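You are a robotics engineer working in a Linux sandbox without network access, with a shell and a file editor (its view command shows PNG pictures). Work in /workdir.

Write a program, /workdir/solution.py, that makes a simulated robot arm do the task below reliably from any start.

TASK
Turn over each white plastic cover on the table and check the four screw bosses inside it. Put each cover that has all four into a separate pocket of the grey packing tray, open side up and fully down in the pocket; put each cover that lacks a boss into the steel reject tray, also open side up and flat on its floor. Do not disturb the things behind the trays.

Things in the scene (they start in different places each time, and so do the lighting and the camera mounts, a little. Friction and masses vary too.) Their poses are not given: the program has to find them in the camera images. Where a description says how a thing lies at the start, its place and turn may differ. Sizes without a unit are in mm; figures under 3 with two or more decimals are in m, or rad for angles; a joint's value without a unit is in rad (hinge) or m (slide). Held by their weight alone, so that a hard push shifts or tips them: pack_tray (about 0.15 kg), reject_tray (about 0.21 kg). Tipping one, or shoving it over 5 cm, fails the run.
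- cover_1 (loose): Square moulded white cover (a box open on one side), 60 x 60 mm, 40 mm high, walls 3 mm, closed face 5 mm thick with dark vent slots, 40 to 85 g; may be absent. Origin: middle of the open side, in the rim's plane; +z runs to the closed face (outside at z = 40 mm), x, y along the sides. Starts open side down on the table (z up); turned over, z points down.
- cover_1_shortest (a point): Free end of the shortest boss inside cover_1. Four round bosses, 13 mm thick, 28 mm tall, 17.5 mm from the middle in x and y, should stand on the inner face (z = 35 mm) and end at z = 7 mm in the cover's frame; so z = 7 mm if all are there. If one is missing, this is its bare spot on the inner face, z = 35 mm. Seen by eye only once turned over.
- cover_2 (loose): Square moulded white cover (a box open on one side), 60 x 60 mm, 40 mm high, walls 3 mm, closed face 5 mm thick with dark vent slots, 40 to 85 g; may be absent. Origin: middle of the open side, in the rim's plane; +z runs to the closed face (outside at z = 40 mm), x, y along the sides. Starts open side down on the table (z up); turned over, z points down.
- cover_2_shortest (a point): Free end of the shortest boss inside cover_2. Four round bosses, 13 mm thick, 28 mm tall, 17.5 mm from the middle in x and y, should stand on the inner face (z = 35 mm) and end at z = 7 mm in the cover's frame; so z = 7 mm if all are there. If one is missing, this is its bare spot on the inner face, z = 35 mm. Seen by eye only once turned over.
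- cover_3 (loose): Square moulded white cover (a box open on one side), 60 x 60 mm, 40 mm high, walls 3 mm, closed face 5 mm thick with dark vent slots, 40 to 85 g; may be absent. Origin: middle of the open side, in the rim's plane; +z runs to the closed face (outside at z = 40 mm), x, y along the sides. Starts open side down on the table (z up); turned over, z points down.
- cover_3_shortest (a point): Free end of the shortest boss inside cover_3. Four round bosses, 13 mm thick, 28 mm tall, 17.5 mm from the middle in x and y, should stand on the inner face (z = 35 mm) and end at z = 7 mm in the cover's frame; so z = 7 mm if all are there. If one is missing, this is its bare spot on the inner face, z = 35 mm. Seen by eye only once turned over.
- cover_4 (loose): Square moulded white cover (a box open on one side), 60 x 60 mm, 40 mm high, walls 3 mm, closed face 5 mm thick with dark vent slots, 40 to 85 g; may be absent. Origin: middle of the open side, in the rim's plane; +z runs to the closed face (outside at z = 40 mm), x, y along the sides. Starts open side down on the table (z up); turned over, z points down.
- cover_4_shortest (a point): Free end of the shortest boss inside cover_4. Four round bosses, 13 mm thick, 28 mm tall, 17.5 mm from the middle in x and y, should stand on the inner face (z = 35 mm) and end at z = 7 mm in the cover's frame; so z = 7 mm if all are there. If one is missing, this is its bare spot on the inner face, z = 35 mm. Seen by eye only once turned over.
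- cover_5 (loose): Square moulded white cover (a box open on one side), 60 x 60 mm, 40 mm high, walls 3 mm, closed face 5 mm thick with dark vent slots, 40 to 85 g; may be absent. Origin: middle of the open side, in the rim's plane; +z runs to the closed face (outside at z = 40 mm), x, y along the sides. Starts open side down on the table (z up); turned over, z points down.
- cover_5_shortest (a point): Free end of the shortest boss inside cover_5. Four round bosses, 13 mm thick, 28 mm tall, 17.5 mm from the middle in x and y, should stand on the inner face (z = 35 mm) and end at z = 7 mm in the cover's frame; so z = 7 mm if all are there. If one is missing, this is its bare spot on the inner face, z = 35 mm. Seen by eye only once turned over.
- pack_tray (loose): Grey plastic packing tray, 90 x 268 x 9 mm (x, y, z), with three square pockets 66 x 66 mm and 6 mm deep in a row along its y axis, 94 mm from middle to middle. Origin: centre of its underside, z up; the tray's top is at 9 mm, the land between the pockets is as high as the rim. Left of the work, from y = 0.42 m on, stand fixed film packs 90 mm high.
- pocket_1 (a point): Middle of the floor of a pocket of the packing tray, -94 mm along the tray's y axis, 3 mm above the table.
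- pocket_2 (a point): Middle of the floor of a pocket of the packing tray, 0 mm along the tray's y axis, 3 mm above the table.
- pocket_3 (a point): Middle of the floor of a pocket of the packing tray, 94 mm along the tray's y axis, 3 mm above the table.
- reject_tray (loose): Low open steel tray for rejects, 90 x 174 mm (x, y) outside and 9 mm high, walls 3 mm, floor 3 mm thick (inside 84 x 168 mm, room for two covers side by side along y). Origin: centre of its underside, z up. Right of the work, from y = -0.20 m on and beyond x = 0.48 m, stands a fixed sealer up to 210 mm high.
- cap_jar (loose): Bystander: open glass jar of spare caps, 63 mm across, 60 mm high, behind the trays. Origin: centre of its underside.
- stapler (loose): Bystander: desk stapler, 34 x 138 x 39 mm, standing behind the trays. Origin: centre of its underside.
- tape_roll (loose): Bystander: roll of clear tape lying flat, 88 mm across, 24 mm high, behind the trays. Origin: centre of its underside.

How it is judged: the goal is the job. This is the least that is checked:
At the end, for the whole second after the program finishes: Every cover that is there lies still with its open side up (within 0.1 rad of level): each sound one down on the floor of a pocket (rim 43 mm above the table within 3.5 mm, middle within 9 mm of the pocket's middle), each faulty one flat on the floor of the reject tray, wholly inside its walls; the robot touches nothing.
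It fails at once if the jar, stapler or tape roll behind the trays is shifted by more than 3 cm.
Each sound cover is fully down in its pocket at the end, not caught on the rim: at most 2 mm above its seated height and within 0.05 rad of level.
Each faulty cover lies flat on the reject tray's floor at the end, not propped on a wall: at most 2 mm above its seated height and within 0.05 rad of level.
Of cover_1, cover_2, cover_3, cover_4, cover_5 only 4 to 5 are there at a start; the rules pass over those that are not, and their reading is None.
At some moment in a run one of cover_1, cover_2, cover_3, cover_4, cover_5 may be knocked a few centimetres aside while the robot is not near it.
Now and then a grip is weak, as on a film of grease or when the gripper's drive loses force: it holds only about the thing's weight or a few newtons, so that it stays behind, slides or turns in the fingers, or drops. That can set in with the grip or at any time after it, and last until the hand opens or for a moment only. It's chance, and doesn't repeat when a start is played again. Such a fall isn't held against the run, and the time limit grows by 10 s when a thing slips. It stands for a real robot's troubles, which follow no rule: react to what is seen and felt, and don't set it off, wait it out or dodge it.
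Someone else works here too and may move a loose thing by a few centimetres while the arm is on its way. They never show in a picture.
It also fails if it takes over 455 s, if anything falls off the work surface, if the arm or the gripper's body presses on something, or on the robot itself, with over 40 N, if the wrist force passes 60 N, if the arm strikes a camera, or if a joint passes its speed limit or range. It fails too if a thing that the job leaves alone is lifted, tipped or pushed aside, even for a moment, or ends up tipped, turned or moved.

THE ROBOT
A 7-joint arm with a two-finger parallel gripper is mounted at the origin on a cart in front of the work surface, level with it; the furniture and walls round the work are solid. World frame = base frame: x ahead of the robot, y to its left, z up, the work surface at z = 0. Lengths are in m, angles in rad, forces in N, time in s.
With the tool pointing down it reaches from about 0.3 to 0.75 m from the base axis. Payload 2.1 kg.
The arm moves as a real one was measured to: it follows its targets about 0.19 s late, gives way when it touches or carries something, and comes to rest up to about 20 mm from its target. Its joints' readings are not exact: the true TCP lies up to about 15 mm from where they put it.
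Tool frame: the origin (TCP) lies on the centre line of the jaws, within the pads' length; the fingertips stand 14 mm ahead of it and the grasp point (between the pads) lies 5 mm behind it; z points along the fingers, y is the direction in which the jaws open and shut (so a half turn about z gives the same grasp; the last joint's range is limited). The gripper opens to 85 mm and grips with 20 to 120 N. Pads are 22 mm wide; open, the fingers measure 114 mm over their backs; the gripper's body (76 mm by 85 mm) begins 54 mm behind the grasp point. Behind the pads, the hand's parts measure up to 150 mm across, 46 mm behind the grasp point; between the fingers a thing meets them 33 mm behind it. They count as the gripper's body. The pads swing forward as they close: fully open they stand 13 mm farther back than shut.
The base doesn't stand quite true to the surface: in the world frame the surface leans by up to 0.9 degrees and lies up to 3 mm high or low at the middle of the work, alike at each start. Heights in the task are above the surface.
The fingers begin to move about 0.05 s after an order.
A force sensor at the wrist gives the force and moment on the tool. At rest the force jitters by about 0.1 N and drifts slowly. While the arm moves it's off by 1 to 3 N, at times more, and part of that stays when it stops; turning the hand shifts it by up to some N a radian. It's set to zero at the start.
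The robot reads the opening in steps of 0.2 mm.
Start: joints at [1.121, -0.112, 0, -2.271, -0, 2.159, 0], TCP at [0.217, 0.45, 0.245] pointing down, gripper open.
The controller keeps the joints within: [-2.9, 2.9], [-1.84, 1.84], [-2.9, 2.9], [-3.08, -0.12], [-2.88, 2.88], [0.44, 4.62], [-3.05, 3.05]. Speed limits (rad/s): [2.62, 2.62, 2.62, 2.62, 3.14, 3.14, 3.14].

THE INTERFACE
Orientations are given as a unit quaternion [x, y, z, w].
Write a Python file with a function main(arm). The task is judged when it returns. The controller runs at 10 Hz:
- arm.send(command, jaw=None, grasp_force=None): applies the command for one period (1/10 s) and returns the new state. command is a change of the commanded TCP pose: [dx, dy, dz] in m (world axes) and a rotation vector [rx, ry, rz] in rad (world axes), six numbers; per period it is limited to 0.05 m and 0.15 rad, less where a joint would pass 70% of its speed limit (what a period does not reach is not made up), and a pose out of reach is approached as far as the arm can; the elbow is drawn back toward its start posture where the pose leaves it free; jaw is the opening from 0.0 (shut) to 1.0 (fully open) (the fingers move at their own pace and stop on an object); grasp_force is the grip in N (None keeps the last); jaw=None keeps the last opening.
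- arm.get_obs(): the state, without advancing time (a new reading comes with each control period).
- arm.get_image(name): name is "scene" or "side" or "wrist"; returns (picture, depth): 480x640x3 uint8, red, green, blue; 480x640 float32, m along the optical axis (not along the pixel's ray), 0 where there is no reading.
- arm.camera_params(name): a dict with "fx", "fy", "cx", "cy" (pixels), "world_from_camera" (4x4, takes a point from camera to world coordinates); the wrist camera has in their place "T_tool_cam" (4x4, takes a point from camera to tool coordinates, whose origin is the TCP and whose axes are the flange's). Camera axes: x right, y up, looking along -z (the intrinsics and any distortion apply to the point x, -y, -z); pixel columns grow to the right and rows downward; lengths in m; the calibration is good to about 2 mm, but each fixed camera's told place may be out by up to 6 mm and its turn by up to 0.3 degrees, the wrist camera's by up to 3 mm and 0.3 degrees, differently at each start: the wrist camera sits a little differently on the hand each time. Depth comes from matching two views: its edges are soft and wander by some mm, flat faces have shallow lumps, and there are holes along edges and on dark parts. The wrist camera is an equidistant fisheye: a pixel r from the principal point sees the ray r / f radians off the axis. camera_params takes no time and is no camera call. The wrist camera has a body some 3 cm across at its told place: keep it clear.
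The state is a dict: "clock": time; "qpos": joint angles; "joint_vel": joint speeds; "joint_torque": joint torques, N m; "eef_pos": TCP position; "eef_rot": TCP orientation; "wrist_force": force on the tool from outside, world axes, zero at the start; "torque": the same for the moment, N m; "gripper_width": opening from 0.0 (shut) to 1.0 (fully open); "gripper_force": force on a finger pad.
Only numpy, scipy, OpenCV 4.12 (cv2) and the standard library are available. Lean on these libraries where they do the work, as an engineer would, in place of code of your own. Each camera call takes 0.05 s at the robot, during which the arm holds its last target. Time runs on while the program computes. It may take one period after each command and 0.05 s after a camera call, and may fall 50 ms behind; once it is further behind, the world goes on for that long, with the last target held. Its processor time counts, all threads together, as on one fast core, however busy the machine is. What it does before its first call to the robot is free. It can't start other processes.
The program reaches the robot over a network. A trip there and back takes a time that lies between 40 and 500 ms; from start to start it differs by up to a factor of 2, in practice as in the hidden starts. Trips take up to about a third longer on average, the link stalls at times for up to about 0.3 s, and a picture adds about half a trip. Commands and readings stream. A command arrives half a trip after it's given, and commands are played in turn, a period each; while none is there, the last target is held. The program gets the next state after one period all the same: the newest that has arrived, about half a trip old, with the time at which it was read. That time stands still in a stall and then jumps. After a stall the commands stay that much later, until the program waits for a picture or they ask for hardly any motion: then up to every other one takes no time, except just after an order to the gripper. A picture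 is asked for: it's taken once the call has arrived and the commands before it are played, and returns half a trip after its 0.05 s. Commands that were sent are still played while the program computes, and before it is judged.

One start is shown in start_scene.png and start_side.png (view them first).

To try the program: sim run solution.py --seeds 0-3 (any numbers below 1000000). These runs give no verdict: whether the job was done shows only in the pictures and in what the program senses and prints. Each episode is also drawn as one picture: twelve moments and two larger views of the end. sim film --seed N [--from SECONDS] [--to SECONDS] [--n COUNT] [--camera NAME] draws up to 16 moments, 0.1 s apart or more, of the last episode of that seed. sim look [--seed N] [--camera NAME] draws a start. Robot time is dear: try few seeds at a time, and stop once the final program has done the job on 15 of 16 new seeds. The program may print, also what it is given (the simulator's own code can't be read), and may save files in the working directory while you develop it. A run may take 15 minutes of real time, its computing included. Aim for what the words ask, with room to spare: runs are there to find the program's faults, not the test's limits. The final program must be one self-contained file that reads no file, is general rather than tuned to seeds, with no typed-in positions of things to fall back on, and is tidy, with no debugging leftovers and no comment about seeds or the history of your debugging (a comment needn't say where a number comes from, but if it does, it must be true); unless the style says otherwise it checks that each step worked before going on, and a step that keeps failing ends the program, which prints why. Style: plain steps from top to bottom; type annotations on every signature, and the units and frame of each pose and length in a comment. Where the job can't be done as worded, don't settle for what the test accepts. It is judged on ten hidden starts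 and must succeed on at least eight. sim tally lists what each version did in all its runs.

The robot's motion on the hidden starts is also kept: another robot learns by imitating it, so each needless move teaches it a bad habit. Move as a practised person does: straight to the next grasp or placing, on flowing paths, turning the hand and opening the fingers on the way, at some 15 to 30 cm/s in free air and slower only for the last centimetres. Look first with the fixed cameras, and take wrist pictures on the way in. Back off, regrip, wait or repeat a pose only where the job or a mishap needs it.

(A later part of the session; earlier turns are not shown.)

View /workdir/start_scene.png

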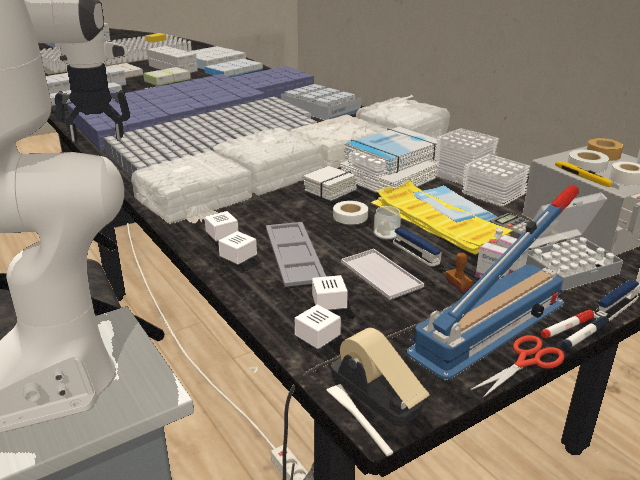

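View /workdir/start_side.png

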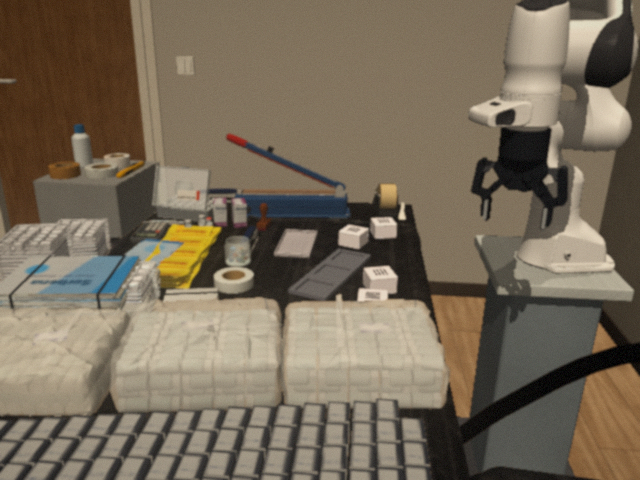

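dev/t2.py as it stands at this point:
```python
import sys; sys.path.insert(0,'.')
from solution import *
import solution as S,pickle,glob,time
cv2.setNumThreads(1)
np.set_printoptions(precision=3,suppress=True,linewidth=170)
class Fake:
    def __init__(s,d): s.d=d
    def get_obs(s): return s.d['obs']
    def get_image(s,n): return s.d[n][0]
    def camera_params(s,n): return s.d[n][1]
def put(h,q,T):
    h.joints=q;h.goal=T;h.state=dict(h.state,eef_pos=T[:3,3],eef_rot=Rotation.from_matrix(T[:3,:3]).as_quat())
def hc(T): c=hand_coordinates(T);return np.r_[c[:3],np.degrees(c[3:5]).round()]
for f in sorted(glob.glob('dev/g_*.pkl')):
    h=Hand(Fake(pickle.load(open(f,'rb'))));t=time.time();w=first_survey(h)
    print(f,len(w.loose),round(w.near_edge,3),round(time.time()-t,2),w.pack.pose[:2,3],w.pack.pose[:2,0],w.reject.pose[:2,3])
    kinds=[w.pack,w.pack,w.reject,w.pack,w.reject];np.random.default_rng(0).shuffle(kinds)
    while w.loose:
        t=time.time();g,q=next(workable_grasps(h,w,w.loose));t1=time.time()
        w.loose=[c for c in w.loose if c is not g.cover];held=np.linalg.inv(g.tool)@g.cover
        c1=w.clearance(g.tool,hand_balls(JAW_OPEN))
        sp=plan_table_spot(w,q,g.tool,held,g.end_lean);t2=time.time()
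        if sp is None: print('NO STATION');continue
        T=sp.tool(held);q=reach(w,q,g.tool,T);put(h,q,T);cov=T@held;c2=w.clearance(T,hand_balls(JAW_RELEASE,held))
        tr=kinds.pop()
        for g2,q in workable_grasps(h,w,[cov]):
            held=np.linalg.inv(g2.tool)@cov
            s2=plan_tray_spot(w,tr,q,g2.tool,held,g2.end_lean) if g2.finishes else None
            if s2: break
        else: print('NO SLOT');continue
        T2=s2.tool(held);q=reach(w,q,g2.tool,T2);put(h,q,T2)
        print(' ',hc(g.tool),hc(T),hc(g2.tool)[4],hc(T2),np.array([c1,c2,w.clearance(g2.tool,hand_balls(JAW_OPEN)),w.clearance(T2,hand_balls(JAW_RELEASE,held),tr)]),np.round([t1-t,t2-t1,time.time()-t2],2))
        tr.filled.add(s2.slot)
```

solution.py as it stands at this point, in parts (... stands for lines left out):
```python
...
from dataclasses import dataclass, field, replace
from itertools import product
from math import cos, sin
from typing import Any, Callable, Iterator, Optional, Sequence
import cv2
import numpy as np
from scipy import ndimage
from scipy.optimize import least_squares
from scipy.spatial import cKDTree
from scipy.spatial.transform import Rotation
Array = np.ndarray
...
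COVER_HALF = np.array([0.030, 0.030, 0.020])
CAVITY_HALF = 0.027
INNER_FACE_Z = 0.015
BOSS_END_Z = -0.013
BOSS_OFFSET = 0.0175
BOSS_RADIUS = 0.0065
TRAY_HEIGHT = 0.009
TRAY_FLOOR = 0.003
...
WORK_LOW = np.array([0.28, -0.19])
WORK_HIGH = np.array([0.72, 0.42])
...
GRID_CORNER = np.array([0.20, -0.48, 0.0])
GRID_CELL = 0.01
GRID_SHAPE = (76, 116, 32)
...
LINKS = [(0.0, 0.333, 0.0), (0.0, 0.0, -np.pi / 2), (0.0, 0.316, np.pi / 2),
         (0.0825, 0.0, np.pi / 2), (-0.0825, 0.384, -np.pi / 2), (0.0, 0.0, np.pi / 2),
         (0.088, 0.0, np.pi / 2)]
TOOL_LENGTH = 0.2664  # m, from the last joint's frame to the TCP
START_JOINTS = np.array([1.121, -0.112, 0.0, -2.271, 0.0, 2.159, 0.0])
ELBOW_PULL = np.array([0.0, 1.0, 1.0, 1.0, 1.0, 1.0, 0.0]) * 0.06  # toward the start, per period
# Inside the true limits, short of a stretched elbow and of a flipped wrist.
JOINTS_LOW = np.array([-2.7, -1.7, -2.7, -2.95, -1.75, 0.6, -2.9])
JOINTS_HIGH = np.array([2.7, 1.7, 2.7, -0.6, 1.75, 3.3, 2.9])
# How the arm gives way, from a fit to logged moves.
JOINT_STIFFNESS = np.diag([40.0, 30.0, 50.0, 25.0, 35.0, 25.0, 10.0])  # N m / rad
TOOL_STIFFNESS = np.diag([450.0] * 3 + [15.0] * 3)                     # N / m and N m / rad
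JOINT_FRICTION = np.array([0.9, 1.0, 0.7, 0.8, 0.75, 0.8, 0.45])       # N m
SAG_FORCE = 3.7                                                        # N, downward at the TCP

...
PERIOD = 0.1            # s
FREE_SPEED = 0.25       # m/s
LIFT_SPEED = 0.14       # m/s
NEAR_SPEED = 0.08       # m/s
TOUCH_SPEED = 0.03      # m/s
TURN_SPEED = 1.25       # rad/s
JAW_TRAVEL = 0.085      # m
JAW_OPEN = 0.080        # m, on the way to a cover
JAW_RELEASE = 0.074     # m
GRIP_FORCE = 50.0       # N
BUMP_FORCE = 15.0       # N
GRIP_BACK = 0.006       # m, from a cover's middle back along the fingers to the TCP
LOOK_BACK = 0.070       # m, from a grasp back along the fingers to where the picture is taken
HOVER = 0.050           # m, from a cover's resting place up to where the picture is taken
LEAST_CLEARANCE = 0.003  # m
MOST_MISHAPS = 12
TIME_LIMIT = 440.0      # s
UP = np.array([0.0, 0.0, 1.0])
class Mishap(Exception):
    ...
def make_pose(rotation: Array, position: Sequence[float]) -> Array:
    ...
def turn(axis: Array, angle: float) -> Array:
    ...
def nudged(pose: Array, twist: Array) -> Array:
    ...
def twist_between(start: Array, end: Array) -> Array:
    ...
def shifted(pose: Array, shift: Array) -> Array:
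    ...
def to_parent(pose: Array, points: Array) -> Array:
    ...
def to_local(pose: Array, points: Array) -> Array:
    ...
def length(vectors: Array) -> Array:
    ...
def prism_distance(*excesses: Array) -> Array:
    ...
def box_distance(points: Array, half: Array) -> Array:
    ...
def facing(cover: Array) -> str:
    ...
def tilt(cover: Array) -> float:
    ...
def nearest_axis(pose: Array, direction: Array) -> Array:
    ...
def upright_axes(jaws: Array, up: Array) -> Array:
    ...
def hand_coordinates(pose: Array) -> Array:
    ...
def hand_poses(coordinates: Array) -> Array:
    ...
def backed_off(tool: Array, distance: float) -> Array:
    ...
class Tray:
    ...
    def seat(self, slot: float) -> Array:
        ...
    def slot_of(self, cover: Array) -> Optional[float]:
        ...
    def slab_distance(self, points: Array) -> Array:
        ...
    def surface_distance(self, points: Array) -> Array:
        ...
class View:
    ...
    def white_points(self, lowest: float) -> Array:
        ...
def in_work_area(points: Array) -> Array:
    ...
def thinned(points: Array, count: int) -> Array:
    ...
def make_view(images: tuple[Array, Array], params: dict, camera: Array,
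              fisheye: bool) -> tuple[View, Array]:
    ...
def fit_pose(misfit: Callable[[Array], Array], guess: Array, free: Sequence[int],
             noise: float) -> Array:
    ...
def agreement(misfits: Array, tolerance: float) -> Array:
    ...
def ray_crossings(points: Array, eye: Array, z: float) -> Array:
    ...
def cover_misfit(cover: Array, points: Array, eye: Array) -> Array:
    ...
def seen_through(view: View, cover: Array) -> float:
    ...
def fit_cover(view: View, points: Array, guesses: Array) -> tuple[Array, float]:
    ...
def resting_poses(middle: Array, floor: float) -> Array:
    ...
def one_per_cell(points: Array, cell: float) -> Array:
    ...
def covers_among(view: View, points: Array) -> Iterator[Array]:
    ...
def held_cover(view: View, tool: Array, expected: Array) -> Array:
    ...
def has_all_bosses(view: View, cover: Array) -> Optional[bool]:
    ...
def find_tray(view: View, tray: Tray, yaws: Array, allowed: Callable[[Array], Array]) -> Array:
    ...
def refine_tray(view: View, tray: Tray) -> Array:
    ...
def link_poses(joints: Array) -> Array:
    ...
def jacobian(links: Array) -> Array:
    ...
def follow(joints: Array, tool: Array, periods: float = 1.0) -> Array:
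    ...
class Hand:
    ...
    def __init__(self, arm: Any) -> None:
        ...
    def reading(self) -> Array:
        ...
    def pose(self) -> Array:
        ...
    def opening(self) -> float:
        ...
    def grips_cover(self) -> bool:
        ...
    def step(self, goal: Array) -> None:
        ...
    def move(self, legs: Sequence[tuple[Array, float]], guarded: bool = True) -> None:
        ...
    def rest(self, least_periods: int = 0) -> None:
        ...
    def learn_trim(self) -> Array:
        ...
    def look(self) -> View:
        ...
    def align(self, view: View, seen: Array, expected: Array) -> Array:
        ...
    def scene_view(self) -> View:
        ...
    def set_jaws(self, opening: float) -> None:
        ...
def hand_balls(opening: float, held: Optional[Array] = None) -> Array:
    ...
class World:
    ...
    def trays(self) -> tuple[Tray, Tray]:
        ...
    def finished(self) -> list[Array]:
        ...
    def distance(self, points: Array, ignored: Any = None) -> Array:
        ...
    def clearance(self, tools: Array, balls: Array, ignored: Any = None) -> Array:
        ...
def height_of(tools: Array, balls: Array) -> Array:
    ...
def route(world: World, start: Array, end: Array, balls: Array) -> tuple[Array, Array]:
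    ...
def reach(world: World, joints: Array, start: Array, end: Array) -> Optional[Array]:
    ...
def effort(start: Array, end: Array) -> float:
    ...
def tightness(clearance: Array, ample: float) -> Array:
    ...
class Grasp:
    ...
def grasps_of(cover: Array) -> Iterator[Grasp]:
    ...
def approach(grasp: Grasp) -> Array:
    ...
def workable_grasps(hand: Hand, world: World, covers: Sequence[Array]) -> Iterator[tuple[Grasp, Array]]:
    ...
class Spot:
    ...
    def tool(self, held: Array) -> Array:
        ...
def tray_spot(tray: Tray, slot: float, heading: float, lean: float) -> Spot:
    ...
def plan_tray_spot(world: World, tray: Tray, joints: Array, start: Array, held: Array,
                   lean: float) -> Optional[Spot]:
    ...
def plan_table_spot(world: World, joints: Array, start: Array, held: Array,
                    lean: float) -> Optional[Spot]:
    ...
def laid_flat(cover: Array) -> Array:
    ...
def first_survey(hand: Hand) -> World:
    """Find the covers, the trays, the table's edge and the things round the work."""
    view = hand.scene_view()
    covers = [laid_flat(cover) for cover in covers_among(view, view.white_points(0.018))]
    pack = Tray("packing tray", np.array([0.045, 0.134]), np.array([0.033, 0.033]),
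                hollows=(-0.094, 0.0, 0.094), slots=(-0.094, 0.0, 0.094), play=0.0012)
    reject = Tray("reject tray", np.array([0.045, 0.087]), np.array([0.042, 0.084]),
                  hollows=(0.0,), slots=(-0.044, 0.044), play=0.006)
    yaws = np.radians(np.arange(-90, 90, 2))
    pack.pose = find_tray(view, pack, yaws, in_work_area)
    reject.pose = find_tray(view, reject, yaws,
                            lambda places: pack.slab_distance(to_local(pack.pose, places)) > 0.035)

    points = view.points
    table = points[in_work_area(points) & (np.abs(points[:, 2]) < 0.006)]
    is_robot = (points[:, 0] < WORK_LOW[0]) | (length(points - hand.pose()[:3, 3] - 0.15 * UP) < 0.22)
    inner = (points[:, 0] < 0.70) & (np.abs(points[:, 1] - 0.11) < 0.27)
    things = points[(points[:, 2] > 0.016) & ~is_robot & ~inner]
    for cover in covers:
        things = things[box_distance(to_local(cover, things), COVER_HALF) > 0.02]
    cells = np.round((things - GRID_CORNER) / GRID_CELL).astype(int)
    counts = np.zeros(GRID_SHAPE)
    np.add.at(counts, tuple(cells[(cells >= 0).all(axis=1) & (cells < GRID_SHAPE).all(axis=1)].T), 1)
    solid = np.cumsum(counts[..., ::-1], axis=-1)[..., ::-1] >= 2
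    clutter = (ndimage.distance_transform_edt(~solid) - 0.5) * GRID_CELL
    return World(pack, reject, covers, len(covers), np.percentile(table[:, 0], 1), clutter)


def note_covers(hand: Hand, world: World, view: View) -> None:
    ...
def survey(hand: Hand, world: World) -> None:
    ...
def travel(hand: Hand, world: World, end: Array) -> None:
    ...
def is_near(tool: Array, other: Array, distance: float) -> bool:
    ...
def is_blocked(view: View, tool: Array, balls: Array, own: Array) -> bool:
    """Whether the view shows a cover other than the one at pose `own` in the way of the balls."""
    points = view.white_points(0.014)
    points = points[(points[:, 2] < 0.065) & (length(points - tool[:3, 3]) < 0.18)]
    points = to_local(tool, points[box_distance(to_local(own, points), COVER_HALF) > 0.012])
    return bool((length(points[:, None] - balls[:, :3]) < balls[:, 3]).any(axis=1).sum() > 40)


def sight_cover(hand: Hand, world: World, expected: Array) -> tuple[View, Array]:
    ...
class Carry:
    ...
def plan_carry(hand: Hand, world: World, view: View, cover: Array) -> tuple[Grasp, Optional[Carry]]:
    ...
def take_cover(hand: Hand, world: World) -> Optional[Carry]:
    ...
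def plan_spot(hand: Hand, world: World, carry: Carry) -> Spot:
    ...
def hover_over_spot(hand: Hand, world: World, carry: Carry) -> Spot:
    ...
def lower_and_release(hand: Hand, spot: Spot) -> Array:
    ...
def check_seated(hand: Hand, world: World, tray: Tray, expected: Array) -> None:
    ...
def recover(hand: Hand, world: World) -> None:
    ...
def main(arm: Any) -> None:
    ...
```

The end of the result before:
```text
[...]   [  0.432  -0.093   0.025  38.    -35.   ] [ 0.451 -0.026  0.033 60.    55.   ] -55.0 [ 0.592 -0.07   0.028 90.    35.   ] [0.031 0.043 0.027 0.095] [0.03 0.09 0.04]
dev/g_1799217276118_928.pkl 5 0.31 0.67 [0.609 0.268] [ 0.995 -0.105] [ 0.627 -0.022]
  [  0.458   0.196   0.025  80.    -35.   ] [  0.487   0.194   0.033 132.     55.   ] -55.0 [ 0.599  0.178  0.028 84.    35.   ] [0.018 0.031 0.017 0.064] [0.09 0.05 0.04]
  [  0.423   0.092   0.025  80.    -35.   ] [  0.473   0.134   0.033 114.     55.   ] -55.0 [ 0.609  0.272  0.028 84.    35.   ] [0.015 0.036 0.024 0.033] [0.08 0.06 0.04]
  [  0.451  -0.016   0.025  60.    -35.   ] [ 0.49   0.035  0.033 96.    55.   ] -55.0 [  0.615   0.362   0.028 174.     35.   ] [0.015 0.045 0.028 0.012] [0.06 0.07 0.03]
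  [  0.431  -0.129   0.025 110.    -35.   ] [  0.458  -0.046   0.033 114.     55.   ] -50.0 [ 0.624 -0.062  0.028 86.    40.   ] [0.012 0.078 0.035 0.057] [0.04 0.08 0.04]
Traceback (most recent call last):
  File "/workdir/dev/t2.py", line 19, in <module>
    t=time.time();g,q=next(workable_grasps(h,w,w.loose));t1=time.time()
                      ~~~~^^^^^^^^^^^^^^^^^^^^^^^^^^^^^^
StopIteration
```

```bash
cd /workdir; cat > dev/t3.py <<'E'
exec(open('dev/t2.py').read().split('for f in sorted')[0])
for f in sorted(glob.glob('dev/g_*.pkl'))[:3]:
    h=Hand(Fake(pickle.load(open(f,'rb'))));w=first_survey(h)
    for c in w.loose:
      if c[1,3]>0.3:
        print(c[:3,3]);b=hand_balls(JAW_OPEN)
        for g in grasps_of(c):
            if g.cost>.5: continue
            d=(w.distance(to_parent(approach(g),b[:,:3]),c)-b[:,3]).min(0)
            print('  ',hc(g.tool),round(d.min(),3),b[d.argmin()],reach(w,h.joints,h.pose(),g.tool))
    if f.endswith('679.pkl'):
        H=(w.clutter<0).sum(-1); print(H[8:40,84:98])
E
OMP_NUM_THREADS=1 python3 dev/t3.py
```

```text
[0.404 0.317 0.02 ]
   [  0.407   0.316   0.025 165.    -35.   ] 0.019 [0.005 0.047 0.001 0.007] [ 0.591  0.614 -0.114 -1.879  0.503  1.957 -2.721]
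   [  0.408   0.316   0.024 165.    -45.   ] 0.005 [-0.066  0.022 -0.129  0.024] [ 0.534  0.738 -0.111 -1.712  0.547  1.744 -2.752]
   [  0.407   0.316   0.025 165.    -27.   ] 0.018 [0.005 0.047 0.001 0.007] [ 0.63   0.528 -0.105 -2.003  0.454  2.131 -2.674]
   [  0.401   0.318   0.025 -15.    -35.   ] 0.012 [-0.005 -0.047 -0.02   0.007] [ 0.887  0.342 -0.109 -2.407 -1.454  2.654  2.405]
   [  0.4     0.318   0.024 -15.    -45.   ] 0.008 [-0.005 -0.047 -0.02   0.007] [ 0.833  0.373  0.043 -2.411 -1.628  2.432  2.622]
   [  0.401   0.317   0.025 -15.    -27.   ] 0.014 [-0.005 -0.047  0.001  0.007] [ 0.944  0.336 -0.231 -2.417 -1.193  2.802  2.123]
   [   0.405    0.32     0.025 -105.     -35.   ] -0.026 [-0.066  0.022 -0.129  0.024] [ 0.928  0.671 -0.144 -1.777 -0.212  1.896  2.744]
   [   0.405    0.321    0.024 -105.     -45.   ] -0.029 [-0.066  0.022 -0.129  0.024] [ 0.957  0.817 -0.15  -1.569 -0.238  1.667  2.754]
   [   0.405    0.319    0.025 -105.     -27.   ] -0.006 [-0.066  0.022 -0.129  0.024] [ 0.906  0.571 -0.146 -1.928 -0.182  2.079  2.718]
   [  0.403   0.313   0.025  75.    -35.   ] 0.037 [ 0.     0.055 -0.058  0.018] None
   [  0.403   0.313   0.024  75.    -45.   ] 0.034 [ 0.     0.055 -0.058  0.018] None
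   [  0.403   0.314   0.025  75.    -27.   ] 0.039 [ 0.     0.055 -0.058  0.018] [ 0.677  0.324  0.013 -2.422  1.557  2.877 -2.127]
[[ 0  0  0  0  0  0  0  0  0  0  0  0  0  0]
 [ 0  0  0  0  0  0  0  0  0  0  0  0  0  0]
 [ 0  0  0  0  0  0  0  0  0  0  0  0  0  0]
 [ 0  0  0  0  0  0  0  0  0  0  0  0  0  0]
 [ 0  0  0  0  0  0  0  0  0  0  0  0  0  0]
 [ 0  0  0  0  0  0  0  0  0  0  0  0  0  0]
 [ 0  0  0  0  0  0  0  0  0  8  8  8  9  9]
 [ 0  0  0  0  0  0  0  8 10 10 10 10 10 10]
 [ 0  0  0  0  0  0  0  9 10 10 10 10 10 10]
 [ 0  0  0  0  0  0  0  9 10 10 10 10 10 10]
 [ 0  0  0  0  0  0  0  4 10 10 10 10 10 10]
 [ 0  0  3  3  0  0  3  4  9 10 10 10 10 10]
 [ 0  0  0  3  3  3  4  5 10 10 10 10 10 10]
 [ 0  0  0  0  3  3  4  5  9 10 10 10 10 10]
 [ 0  0  0  0  3  3  4  8  9 10 10 10 10 10]
 [ 0  0  0  0  3  3  4  5  9 10 10 10 10 10]
 [ 0  0  0  0  0  3  4  5  9 10 10 10 10 10]
 [ 0  0  0  0  0  3  3  4  9 10 10 10 10 10]
 [ 0  0  0  0  0  0  3  3  9  9 10 10 10 10]
 [ 0  0  0  0  0  0  0  3  9  9 10 10 10 10]
 [ 0  0  0  0  0  0  0  0  8  9 10 10 10 10]
 [ 0  0  0  0  0  0  0  0  8 10 10 10 10 10]
 [ 0  0  0  0  0  0  0  0  9 10 10 10 10 10]
 [ 0  0  0  0  0  0  0  0  9 10 10 10 10 11]
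 [ 0  0  0  0  0  0  0  0  0 10 10 10 10 10]
 [ 0  0  0  0  0  0  0  0  0  9 10 10 10 10]
 [ 0  0  0  0  0  0  0  0  0  9  9 10 10 10]
 [ 0  0  0  0  0  0  0  0  0  9  9  9 10 10]
 [ 0  0  0  0  0  0  0  0  0  8 10 10  9 10]
 [ 0  0  0  0  0  0  0  0  0  7 10  9  9 10]
 [ 0  0  0  0  0  0  0  0  0  0  9 10  9  9]
 [ 0  0  0  0  0  0  0  0  0  0  9  9  9  9]]
[0.435 0.374 0.02 ]
   [  0.437   0.372   0.025 142.    -35.   ] -0.004 [0.005 0.047 0.001 0.007] [ 0.56   0.632 -0.057 -1.865  0.7    2.102 -2.458]
   [  0.438   0.372   0.024 142.    -45.   ] -0.002 [0.005 0.047 0.001 0.007] [ 0.497  0.723 -0.058 -1.757  0.781  1.924 -2.53 ]
   [  0.437   0.373   0.025 142.    -27.   ] -0.004 [0.005 0.047 0.001 0.007] [ 0.591  0.573 -0.032 -1.943  0.602  2.247 -2.365]
   [  0.432   0.377   0.025 -38.    -35.   ] -0.023 [ 0.    -0.055 -0.058  0.018] [ 1.098  0.535 -0.21  -2.088 -0.828  2.425  2.265]
   [  0.431   0.377   0.024 -38.    -45.   ] -0.023 [ 0.     0.    -0.135  0.048] [ 1.106  0.588 -0.145 -2.036 -0.989  2.257  2.434]
   [  0.432   0.376   0.025 -38.    -27.   ] -0.019 [ 0.    -0.055 -0.058  0.018] [ 1.084  0.506 -0.249 -2.123 -0.65   2.536  2.081]
   [   0.437    0.377    0.025 -128.     -35.   ] -0.026 [-0.066  0.022 -0.129  0.024] None
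   [   0.437    0.378    0.024 -128.     -45.   ] -0.029 [-0.066  0.022 -0.129  0.024] None
   [   0.436    0.377    0.025 -128.     -27.   ] -0.017 [ 0.     0.055 -0.058  0.018] None
   [  0.432   0.372   0.025  52.    -35.   ] -0.001 [ 0.005 -0.047  0.001  0.007] None
   [  0.432   0.371   0.024  52.    -45.   ] -0.0 [ 0.005 -0.047  0.001  0.007] None
   [  0.433   0.372   0.025  52.    -27.   ] -0.002 [ 0.005 -0.047  0.001  0.007] None
[0.368 0.353 0.02 ]
   [  0.371   0.351   0.025 139.    -35.   ] 0.01 [0.005 0.047 0.001 0.007] [ 0.702  0.479 -0.16  -2.147  0.851  2.201 -2.54 ]
   [  0.371   0.35    0.024 139.    -45.   ] 0.003 [-0.028  0.    -0.069  0.01 ] [ 0.646  0.565 -0.183 -2.059  0.931  2.011 -2.636]
   [  0.37    0.351   0.025 139.    -27.   ] 0.009 [0.005 0.047 0.001 0.007] [ 0.72   0.423 -0.113 -2.211  0.748  2.355 -2.426]
   [  0.366   0.355   0.025 -41.    -35.   ] -0.014 [ 0.    -0.055 -0.085  0.018] [ 1.047  0.429 -0.074 -2.242 -0.888  2.365  2.437]
   [  0.365   0.356   0.024 -41.    -45.   ] -0.022 [ 0.    -0.055 -0.058  0.018] [ 1.065  0.499 -0.009 -2.177 -0.999  2.179  2.574]
   [  0.366   0.355   0.025 -41.    -27.   ] -0.007 [ 0.    -0.055 -0.058  0.018] [ 1.038  0.389 -0.129 -2.288 -0.754  2.501  2.283]
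   [   0.37     0.356    0.025 -131.     -35.   ] -0.026 [-0.066  0.022 -0.129  0.024] None
   [   0.371    0.356    0.024 -131.     -45.   ] -0.029 [-0.066  0.022 -0.129  0.024] None
   [   0.37     0.355    0.025 -131.     -27.   ] -0.009 [-0.066  0.022 -0.129  0.024] None
   [  0.366   0.35    0.025  49.    -35.   ] 0.01 [0.005 0.047 0.001 0.007] None
   [  0.365   0.35    0.024  49.    -45.   ] 0.011 [0.005 0.047 0.001 0.007] None
   [  0.366   0.351   0.025  49.    -27.   ] 0.01 [0.005 0.047 0.001 0.007] None
```

```bash
cd /workdir; python3 - <<'E'
s=open('solution.py').read()
s=s.replace("inner = (points[:, 0] < 0.70) & (np.abs(points[:, 1] - 0.11) < 0.27)","inner = in_work_area(points) & (points[:, 0] < 0.70) & (points[:, 1] > WORK_LOW[1] + 0.02)")
s=s.replace('''    points = view.white_points(0.014)
    points = points[(points[:, 2] < 0.065) & (length(points - tool[:3, 3]) < 0.18)]
''','''    points = view.white_points(0.032)
    points = points[(points[:, 2] < 0.065) & (points[:, 1] < WORK_HIGH[1] - 0.02)
                    & (length(points - tool[:3, 3]) < 0.18)]
''')
s=s.replace("-2.95, -1.75,","-2.95, -1.85,").replace("-0.6, 1.75,","-0.6, 1.85,")
open('solution.py','w').write(s)
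E
cat > dev/t4.py <<'E'
exec(open('dev/t2.py').read().split('for f in sorted')[0])
import copy
base=[]
for f in sorted(glob.glob('dev/g_*.pkl')):
    d=pickle.load(open(f,'rb'));h=Hand(Fake(d));base.append((d,first_survey(h)))
stats=[];tt=[];cl=[]
for n in range(int(sys.argv[1]),int(sys.argv[2])):
    rng=np.random.default_rng(n);d,w0=base[n%8];w=copy.deepcopy(w0);h=Hand(Fake(d))
    if n>=8:
        w.loose=[]
        for it in range(5000):
            if len(w.loose)==5: break
            p=np.array([rng.uniform(.36,.53),rng.uniform(-.13,.372),.02])
            if all(length(p-c[:3,3])>.098 for c in w.loose) and all(t.slab_distance(to_local(t.pose,p[None]*[1,1,0]))[0]>.048 for t in w.trays()): w.loose.append(make_pose(turn(UP,rng.uniform(0,7)),p))
    kinds=[w.pack,w.pack,w.reject,w.pack,w.reject];rng.shuffle(kinds);N=len(w.loose);moves=0;log=[];nxt=None;res='ok';tr=kinds.pop()
    while w.loose and moves<16:
        t=time.time();g,q=next(workable_grasps(h,w,[nxt] if nxt is not None else w.loose),(None,None))
        if g is None: res='NOGRASP';log.append([c[:2,3] for c in w.loose]);break
        put(h,q,backed_off(g.tool,LOOK_BACK));cov=g.cover;rest=replace(w,loose=[c for c in w.loose if c is not cov]);k=0
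        for g,q in workable_grasps(h,w,[cov]):
            held=np.linalg.inv(g.tool)@cov
            sp=plan_tray_spot(rest,tr,q,g.tool,held,g.end_lean) if g.finishes else plan_table_spot(rest,q,g.tool,held,g.end_lean)
            if sp: break
            k+=1
        else: res='NOSPOT';log.append(cov[:2,3]);break
        w.loose=rest.loose;T=sp.tool(held);put(h,reach(w,q,g.tool,T),T);moves+=1;tt.append(time.time()-t)
        c=[w.clearance(g.tool,hand_balls(JAW_OPEN)),w.clearance(T,hand_balls(JAW_RELEASE,held),sp.tray)];cl.append(c)
        log.append((k,hc(g.tool),hc(T),np.array(c),sp.tray and sp.tray.name))
        if sp.tray:
            tr.filled.add(sp.slot);nxt=None
            if kinds: tr=kinds.pop()
        else: nxt=T@held;w.loose.append(nxt)
    stats.append((res,moves-2*N))
    if res!='ok' or moves!=2*N or any(l[0] for l in log):
        print(n,res,moves,N)
        for l in log: print('    ',*l)
print(stats,np.percentile(tt,[50,90,100]),np.percentile(cl,[1,10,50],axis=0))
E
OMP_NUM_THREADS=1 python3 dev/t4.py 0 32
```

```text
0 ok 10 5
     2 [  0.407   0.316   0.025 165.    -35.   ] [  0.386   0.194   0.033 132.     55.   ] [0.027 0.037] None
     0 [  0.392   0.187   0.034 132.    -50.   ] [  0.658   0.256   0.028 100.     40.   ] [0.012 0.036] packing tray
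     0 [  0.525   0.281   0.025  82.    -35.   ] [ 0.585  0.115  0.033 78.    55.   ] [0.015 0.01 ] None
     0 [  0.583   0.105   0.033  78.    -55.   ] [  0.674   0.163   0.028 100.     35.   ] [0.02  0.015] packing tray
     0 [  0.5     0.179   0.025 108.    -35.   ] [  0.522   0.194   0.033 114.     55.   ] [0.022 0.025] None
     0 [  0.526   0.186   0.033 114.    -55.   ] [  0.642   0.349   0.028 100.     35.   ] [0.021 0.013] packing tray
     0 [  0.432  -0.093   0.025  38.    -35.   ] [ 0.391 -0.066  0.033 60.    55.   ] [0.031 0.02 ] None
     0 [  0.386  -0.074   0.033  60.    -55.   ] [ 0.592 -0.07   0.028 90.    35.   ] [0.024 0.089] reject tray
     0 [  0.449   0.068   0.025 106.    -35.   ] [ 0.448  0.075  0.033 96.    55.   ] [0.049 0.056] None
     0 [  0.449   0.065   0.033  96.    -55.   ] [ 0.592  0.018  0.028 90.    35.   ] [0.048 0.027] reject tray
1 NOGRASP 8 5
     0 [  0.458   0.196   0.025  80.    -35.   ] [  0.487   0.194   0.033 132.     55.   ] [0.018 0.031] None
     0 [  0.494   0.186   0.033 132.    -55.   ] [ 0.599  0.178  0.028 84.    35.   ] [0.017 0.064] packing tray
     0 [  0.423   0.092   0.025  80.    -35.   ] [  0.473   0.134   0.033 114.     55.   ] [0.015 0.036] None
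     0 [  0.477   0.126   0.033 114.    -55.   ] [ 0.63   0.025  0.028 86.    35.   ] [0.024 0.044] reject tray
     0 [  0.451  -0.016   0.025  60.    -35.   ] [ 0.49   0.035  0.033 96.    55.   ] [0.015 0.045] None
     0 [  0.491   0.025   0.033  96.    -55.   ] [ 0.609  0.272  0.028 84.    35.   ] [0.028 0.033] packing tray
     0 [  0.431  -0.129   0.025 110.    -35.   ] [  0.458  -0.046   0.033 114.     55.   ] [0.012 0.078] None
     0 [  0.462  -0.054   0.034 114.    -50.   ] [  0.615   0.362   0.028 174.     40.   ] [0.038 0.011] packing tray
     [0.435 0.374]
2 ok 8 4
     1 [  0.442   0.285   0.025 151.    -35.   ] [  0.426   0.194   0.033 132.     55.   ] [0.05 0.03] None
     0 [  0.432   0.186   0.033 132.    -55.   ] [  0.568   0.2     0.028 150.     35.   ] [0.02  0.091] packing tray
     0 [  0.371   0.351   0.025 139.    -35.   ] [  0.411   0.214   0.033 132.     55.   ] [0.019 0.025] None
     0 [  0.417   0.206   0.033 132.    -55.   ] [  0.521   0.119   0.028 150.     35.   ] [0.02  0.012] packing tray
     0 [  0.429   0.011   0.025  91.    -35.   ] [ 0.4    0.035  0.033 78.    55.   ] [0.019 0.027] None
     0 [  0.398   0.025   0.033  78.    -55.   ] [  0.615   0.282   0.028 150.     35.   ] [0.029 0.012] packing tray
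     0 [  0.477  -0.097   0.025 127.    -35.   ] [  0.472  -0.026   0.033 114.     55.   ] [0.028 0.036] None
     0 [  0.476  -0.034   0.033 114.    -55.   ] [ 0.622 -0.063  0.028 84.    35.   ] [0.036 0.067] reject tray
3 ok 8 4
     2 [  0.372   0.279   0.025 172.    -35.   ] [  0.383   0.254   0.033 132.     55.   ] [0.017 0.027] None
     0 [  0.389   0.246   0.033 132.    -55.   ] [  0.555   0.27    0.028 162.     35.   ] [0.02  0.023] packing tray
     0 [  0.467   0.341   0.025 142.    -35.   ] [  0.383   0.254   0.033 132.     55.   ] [0.02  0.027] None
     0 [  0.389   0.246   0.033 132.    -55.   ] [ 0.53   0.182  0.028 72.    35.   ] [0.02  0.015] packing tray
     0 [  0.488   0.066   0.025  95.    -35.   ] [ 0.476  0.035  0.033 96.    55.   ] [0.053 0.024] None
     0 [  0.477   0.025   0.033  96.    -55.   ] [  0.584   0.359   0.028 162.     35.   ] [0.029 0.006] packing tray
     0 [  0.424  -0.133   0.025 122.    -35.   ] [  0.444  -0.066   0.033 114.     55.   ] [0.021 0.086] None
     0 [  0.448  -0.074   0.034 114.    -50.   ] [ 0.652  0.061  0.028 94.    40.   ] [0.04  0.035] reject tray
8 ok 10 5
     2 [  0.497   0.305   0.025 157.    -35.   ] [  0.551   0.194   0.033 132.     55.   ] [0.047 0.029] None
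     0 [  0.557   0.186   0.033 132.    -55.   ] [  0.674   0.163   0.028 100.     35.   ] [0.025 0.03 ] packing tray
     0 [  0.407   0.165   0.025 152.    -35.   ] [  0.491   0.174   0.033 132.     55.   ] [0.019 0.041] None
     0 [  0.497   0.166   0.033 132.    -55.   ] [ 0.592  0.018  0.028 90.    35.   ] [0.023 0.048] reject tray
     0 [  0.403  -0.041   0.025  78.    -35.   ] [ 0.525  0.175  0.033 78.    55.   ] [0.048 0.047] None
     0 [  0.523   0.165   0.033  78.    -55.   ] [  0.658   0.256   0.028 100.     35.   ] [0.019 0.033] packing tray
     0 [  0.418   0.363   0.025 128.    -35.   ] [  0.491   0.194   0.033 132.     55.   ] [0.014 0.04 ] None
     0 [  0.497   0.186   0.033 132.    -55.   ] [ 0.592 -0.07   0.028 90.    35.   ] [0.026 0.015] reject tray
     0 [  0.437   0.055   0.025 133.    -35.   ] [  0.432   0.054   0.033 114.     55.   ] [0.031 0.072] None
     0 [  0.436   0.046   0.033 114.    -55.   ] [  0.642   0.349   0.028 100.     35.   ] [0.025 0.013] packing tray
12 ok 16 5
     2 [  0.406   0.344   0.025 166.    -35.   ] [  0.528   0.054   0.033 114.     55.   ] [0.016 0.022] None
     0 [  0.532   0.046   0.033 114.    -55.   ] [ 0.645  0.012  0.028 86.    35.   ] [0.017 0.028] reject tray
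     0 [  0.474  -0.076   0.025  89.    -35.   ] [ 0.514 -0.025  0.033 96.    55.   ] [0.04  0.027] None
     0 [  0.515  -0.035   0.033  96.    -55.   ] [  0.62    0.198   0.028 108.     35.   ] [0.027 0.026] packing tray
     0 [  0.497   0.2     0.025 132.    -35.   ] [ 0.514  0.115  0.033 96.    55.   ] [0.02  0.025] None
     0 [  0.515   0.105   0.033  96.    -55.   ] [  0.591   0.287   0.028 108.     35.   ] [0.035 0.033] packing tray
     0 [  0.393   0.203   0.025 110.    -35.   ] [  0.468   0.194   0.033 114.     55.   ] [0.042 0.022] None
     0 [  0.472   0.186   0.033 114.    -55.   ] [ 0.639 -0.076  0.028 86.    35.   ] [0.037 0.015] reject tray
     0 [  0.391   0.042   0.025  92.    -35.   ] [ 0.424  0.055  0.033 96.    55.   ] [0.088 0.12 ] None
     3 [  0.425   0.047   0.035  96.    -25.   ] [  0.425   0.047   0.035  96.    -25.   ] [0.12 0.12] None
     3 [  0.425   0.047   0.035  96.    -25.   ] [  0.425   0.047   0.035  96.    -25.   ] [0.12 0.12] None
     3 [  0.425   0.047   0.035  96.    -25.   ] [  0.425   0.047   0.035  96.    -25.   ] [0.12 0.12] None
     3 [  0.425   0.047   0.035  96.    -25.   ] [  0.425   0.047   0.035  96.    -25.   ] [0.12 0.12] None
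     3 [  0.425   0.047   0.035  96.    -25.   ] [  0.425   0.047   0.035  96.    -25.   ] [0.12 0.12] None
     3 [  0.425   0.047   0.035  96.    -25.   ] [  0.425   0.047   0.035  96.    -25.   ] [0.12 0.12] None
     3 [  0.425   0.047   0.035  96.    -25.   ] [  0.425   0.047   0.035  96.    -25.   ] [0.12 0.12] None
13 ok 10 5
     1 [  0.51    0.297   0.025 145.    -35.   ] [  0.518   0.194   0.033 132.     55.   ] [0.023 0.016] None
     0 [  0.524   0.186   0.033 132.    -55.   ] [ 0.624  0.16   0.028 90.    35.   ] [0.019 0.066] packing tray
     0 [  0.432   0.128   0.025 137.    -35.   ] [  0.458   0.134   0.033 132.     55.   ] [0.078 0.023] None
     0 [  0.464   0.126   0.033 132.    -55.   ] [ 0.624  0.254  0.028 90.    35.   ] [0.028 0.033] packing tray
     0 [  0.411   0.276   0.025 123.    -35.   ] [  0.428   0.214   0.033 132.     55.   ] [0.083 0.025] None
     0 [  0.434   0.206   0.033 132.    -55.   ] [ 0.648  0.009  0.028 88.    35.   ] [0.026 0.035] reject tray
     0 [  0.524  -0.075   0.025  89.    -35.   ] [ 0.521 -0.025  0.033 96.    55.   ] [0.024 0.036] None
     0 [  0.522  -0.035   0.033  96.    -55.   ] [ 0.645 -0.079  0.028 88.    35.   ] [0.026 0.015] reject tray
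     0 [  0.406  -0.094   0.025 110.    -35.   ] [  0.444  -0.046   0.033 114.     55.   ] [0.015 0.096] None
     0 [  0.448  -0.054   0.033 114.    -55.   ] [  0.621   0.345   0.028 180.     35.   ] [0.034 0.013] packing tray
16 ok 10 5
     1 [  0.389   0.358   0.025 168.    -35.   ] [  0.551   0.154   0.033 132.     55.   ] [0.003 0.02 ] None
     0 [  0.557   0.146   0.033 132.    -55.   ] [ 0.592  0.018  0.028 90.    35.   ] [0.027 0.024] reject tray
     0 [  0.458   0.084   0.025 128.    -35.   ] [  0.551   0.174   0.033 132.     55.   ] [0.026 0.015] None
     0 [  0.557   0.166   0.033 132.    -55.   ] [  0.674   0.163   0.028 100.     35.   ] [0.028 0.03 ] packing tray
     0 [  0.51    0.295   0.025 108.    -35.   ] [ 0.54   0.215  0.033 78.    55.   ] [0.032 0.034] None
     0 [  0.538   0.205   0.033  78.    -55.   ] [  0.658   0.256   0.028 100.     35.   ] [0.013 0.033] packing tray
     0 [  0.42    0.179   0.025  99.    -35.   ] [ 0.433  0.195  0.033 96.    55.   ] [0.061 0.023] None
     0 [  0.434   0.185   0.033  96.    -55.   ] [ 0.592 -0.07   0.028 90.    35.   ] [0.032 0.01 ] reject tray
     0 [  0.497  -0.041   0.025  99.    -35.   ] [ 0.463  0.015  0.033 96.    55.   ] [0.005 0.037] None
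     0 [  0.464   0.005   0.033  96.    -55.   ] [  0.642   0.349   0.028 100.     35.   ] [0.026 0.013] packing tray
17 ok 11 5
     0 [  0.424   0.082   0.025  65.    -35.   ] [  0.419   0.086   0.033 -48.     55.   ] [0.028 0.023] None
     0 [  0.412   0.094   0.033 -48.    -55.   ] [ 0.602  0.175  0.028 -6.    35.   ] [0.023 0.057] packing tray
     0 [  0.47    0.205   0.025 -64.    -35.   ] [  0.477   0.146   0.033 -66.     55.   ] [0.033 0.023] None
     0 [  0.473   0.154   0.033 -66.    -55.   ] [  0.608   0.265   0.028 -96.     35.   ] [0.032 0.015] packing tray
     0 [  0.39   -0.044   0.025 -85.    -35.   ] [  0.416   0.065   0.033 -84.     55.   ] [0.017 0.022] None
     0 [  0.415   0.075   0.033 -84.    -55.   ] [  0.63    0.018   0.028 -94.     35.   ] [0.086 0.042] reject tray
     0 [   0.506   -0.047    0.025 -136.     -35.   ] [   0.473   -0.034    0.033 -120.      55.   ] [0.029 0.037] None
     0 [   0.478   -0.026    0.033 -120.     -55.   ] [  0.623  -0.07    0.028 -94.     35.   ] [0.029 0.027] reject tray
     0 [ 0.374  0.371  0.026 64.     0.   ] [ 0.43   0.35   0.026 96.     0.   ] [0.007 0.032] None
     0 [  0.431   0.347   0.025  96.    -35.   ] [ 0.46   0.195  0.033 96.    55.   ] [0.054 0.025] None
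     0 [  0.461   0.185   0.033  96.    -55.   ] [  0.615   0.362   0.028 174.     35.   ] [0.033 0.012] packing tray
23 ok 11 5
     0 [  0.398   0.226   0.025  99.    -35.   ] [  0.426   0.194   0.033 132.     55.   ] [0.032 0.033] None
     0 [  0.433   0.186   0.033 132.    -55.   ] [ 0.596  0.009  0.028 94.    35.   ] [0.022 0.058] reject tray
     0 [  0.432   0.042   0.025 116.    -35.   ] [  0.427   0.094   0.033 114.     55.   ] [0.026 0.034] None
     0 [  0.431   0.086   0.033 114.    -55.   ] [ 0.602 -0.079  0.028 94.    35.   ] [0.028 0.015] reject tray
     0 [  0.486  -0.124   0.025  82.    -35.   ] [ 0.474  0.055  0.033 96.    55.   ] [0.017 0.032] None
     0 [  0.475   0.045   0.033  96.    -55.   ] [ 0.548  0.156  0.028 90.    35.   ] [0.021 0.075] packing tray
     0 [  0.381  -0.076   0.025  82.    -35.   ] [ 0.43   0.015  0.033 78.    55.   ] [0.019 0.04 ] None
     0 [  0.428   0.005   0.033  78.    -55.   ] [ 0.548  0.25   0.028 90.    35.   ] [0.024 0.033] packing tray
     0 [ 0.387  0.369  0.026 58.     0.   ] [ 0.414  0.33   0.026 96.     0.   ] [0.01 0.04] None
     0 [  0.415   0.327   0.025  96.    -35.   ] [ 0.414  0.175  0.033 96.    55.   ] [0.035 0.033] None
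     0 [  0.415   0.165   0.033  96.    -55.   ] [ 0.548  0.344  0.028 90.    35.   ] [0.031 0.009] packing tray
28 ok 16 5
     0 [  0.417   0.307   0.025 111.    -35.   ] [  0.376   0.294   0.033 132.     55.   ] [0.029 0.018] None
     0 [  0.383   0.287   0.034 132.    -45.   ] [ 0.645  0.013  0.027 86.    45.   ] [0.016 0.027] reject tray
     0 [  0.523   0.039   0.025  71.    -35.   ] [ 0.529  0.035  0.033 96.    55.   ] [0.029 0.028] None
     0 [  0.53    0.025   0.033  96.    -55.   ] [ 0.639 -0.076  0.028 86.    35.   ] [0.015 0.015] reject tray
     0 [  0.491  -0.117   0.025 110.    -35.   ] [ 0.514 -0.025  0.033 96.    55.   ] [0.017 0.032] None
     0 [  0.515  -0.035   0.033  96.    -55.   ] [  0.62    0.198   0.028 108.     35.   ] [0.023 0.045] packing tray
     0 [  0.449   0.179   0.025  97.    -35.   ] [ 0.469  0.175  0.033 96.    55.   ] [0.039 0.047] None
     0 [  0.47    0.165   0.033  96.    -55.   ] [  0.591   0.287   0.028 108.     35.   ] [0.028 0.033] packing tray
     0 [  0.385   0.039   0.025  89.    -35.   ] [ 0.424  0.055  0.033 96.    55.   ] [0.089 0.12 ] None
     3 [  0.425   0.047   0.035  96.    -25.   ] [  0.425   0.047   0.035  96.    -25.   ] [0.12 0.12] None
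     3 [  0.425   0.047   0.035  96.    -25.   ] [  0.425   0.047   0.035  96.    -25.   ] [0.12 0.12] None
     3 [  0.425   0.047   0.035  96.    -25.   ] [  0.425   0.047   0.035  96.    -25.   ] [0.12 0.12] None
     3 [  0.425   0.047   0.035  96.    -25.   ] [  0.425   0.047   0.035  96.    -25.   ] [0.12 0.12] None
     3 [  0.425   0.047   0.035  96.    -25.   ] [  0.425   0.047   0.035  96.    -25.   ] [0.12 0.12] None
     3 [  0.425   0.047   0.035  96.    -25.   ] [  0.425   0.047   0.035  96.    -25.   ] [0.12 0.12] None
     3 [  0.425   0.047   0.035  96.    -25.   ] [  0.425   0.047   0.035  96.    -25.   ] [0.12 0.12] None
29 ok 10 5
     2 [  0.395   0.292   0.025 169.    -35.   ] [  0.389   0.286   0.033 -48.     55.   ] [0.047 0.024] None
     0 [  0.383   0.294   0.033 -48.    -55.   ] [  0.648   0.002   0.028 -92.     35.   ] [0.026 0.035] reject tray
     0 [  0.519   0.035   0.025 -72.    -35.   ] [  0.508   0.026   0.033 -66.     55.   ] [0.031 0.031] None
     0 [  0.504   0.034   0.033 -66.    -55.   ] [  0.645  -0.086   0.028 -92.     35.   ] [0.014 0.025] reject tray
     0 [  0.405  -0.062   0.025 -82.    -35.   ] [  0.507  -0.055   0.033 -84.     55.   ] [0.034 0.024] None
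     0 [  0.506  -0.045   0.033 -84.    -55.   ] [  0.624   0.154   0.028 -90.     35.   ] [0.024 0.039] packing tray
     0 [  0.492   0.183   0.025 -56.    -35.   ] [  0.493   0.186   0.033 -66.     55.   ] [0.04  0.023] None
     0 [  0.489   0.194   0.033 -66.    -55.   ] [  0.624   0.248   0.028 -90.     35.   ] [0.044 0.015] packing tray
     0 [  0.367   0.127   0.025 -62.    -35.   ] [  0.433   0.126   0.033 -66.     55.   ] [0.162 0.081] None
     0 [  0.429   0.134   0.033 -66.    -55.   ] [  0.624   0.342   0.028 -90.     35.   ] [0.101 0.015] packing tray
[('ok', 0), ('NOGRASP', -2), ('ok', 0), ('ok', 0), ('ok', 0), ('ok', 0), ('ok', 0), ('ok', 0), ('ok', 0), ('ok', 0), ('ok', 0), ('ok', 0), ('ok', 6), ('ok', 0), ('ok', 0), ('ok', 0), ('ok', 0), ('ok', 1), ('ok', 0), ('ok', 0), ('ok', 0), ('ok', 0), ('ok', 0), ('ok', 1), ('ok', 0), ('ok', 0), ('ok', 0), ('ok', 0), ('ok', 6), ('ok', 0), ('ok', 0), ('ok', 0)] [0.134 0.176 0.337] [[0.005 0.006]
 [0.015 0.014]
 [0.026 0.028]]
```

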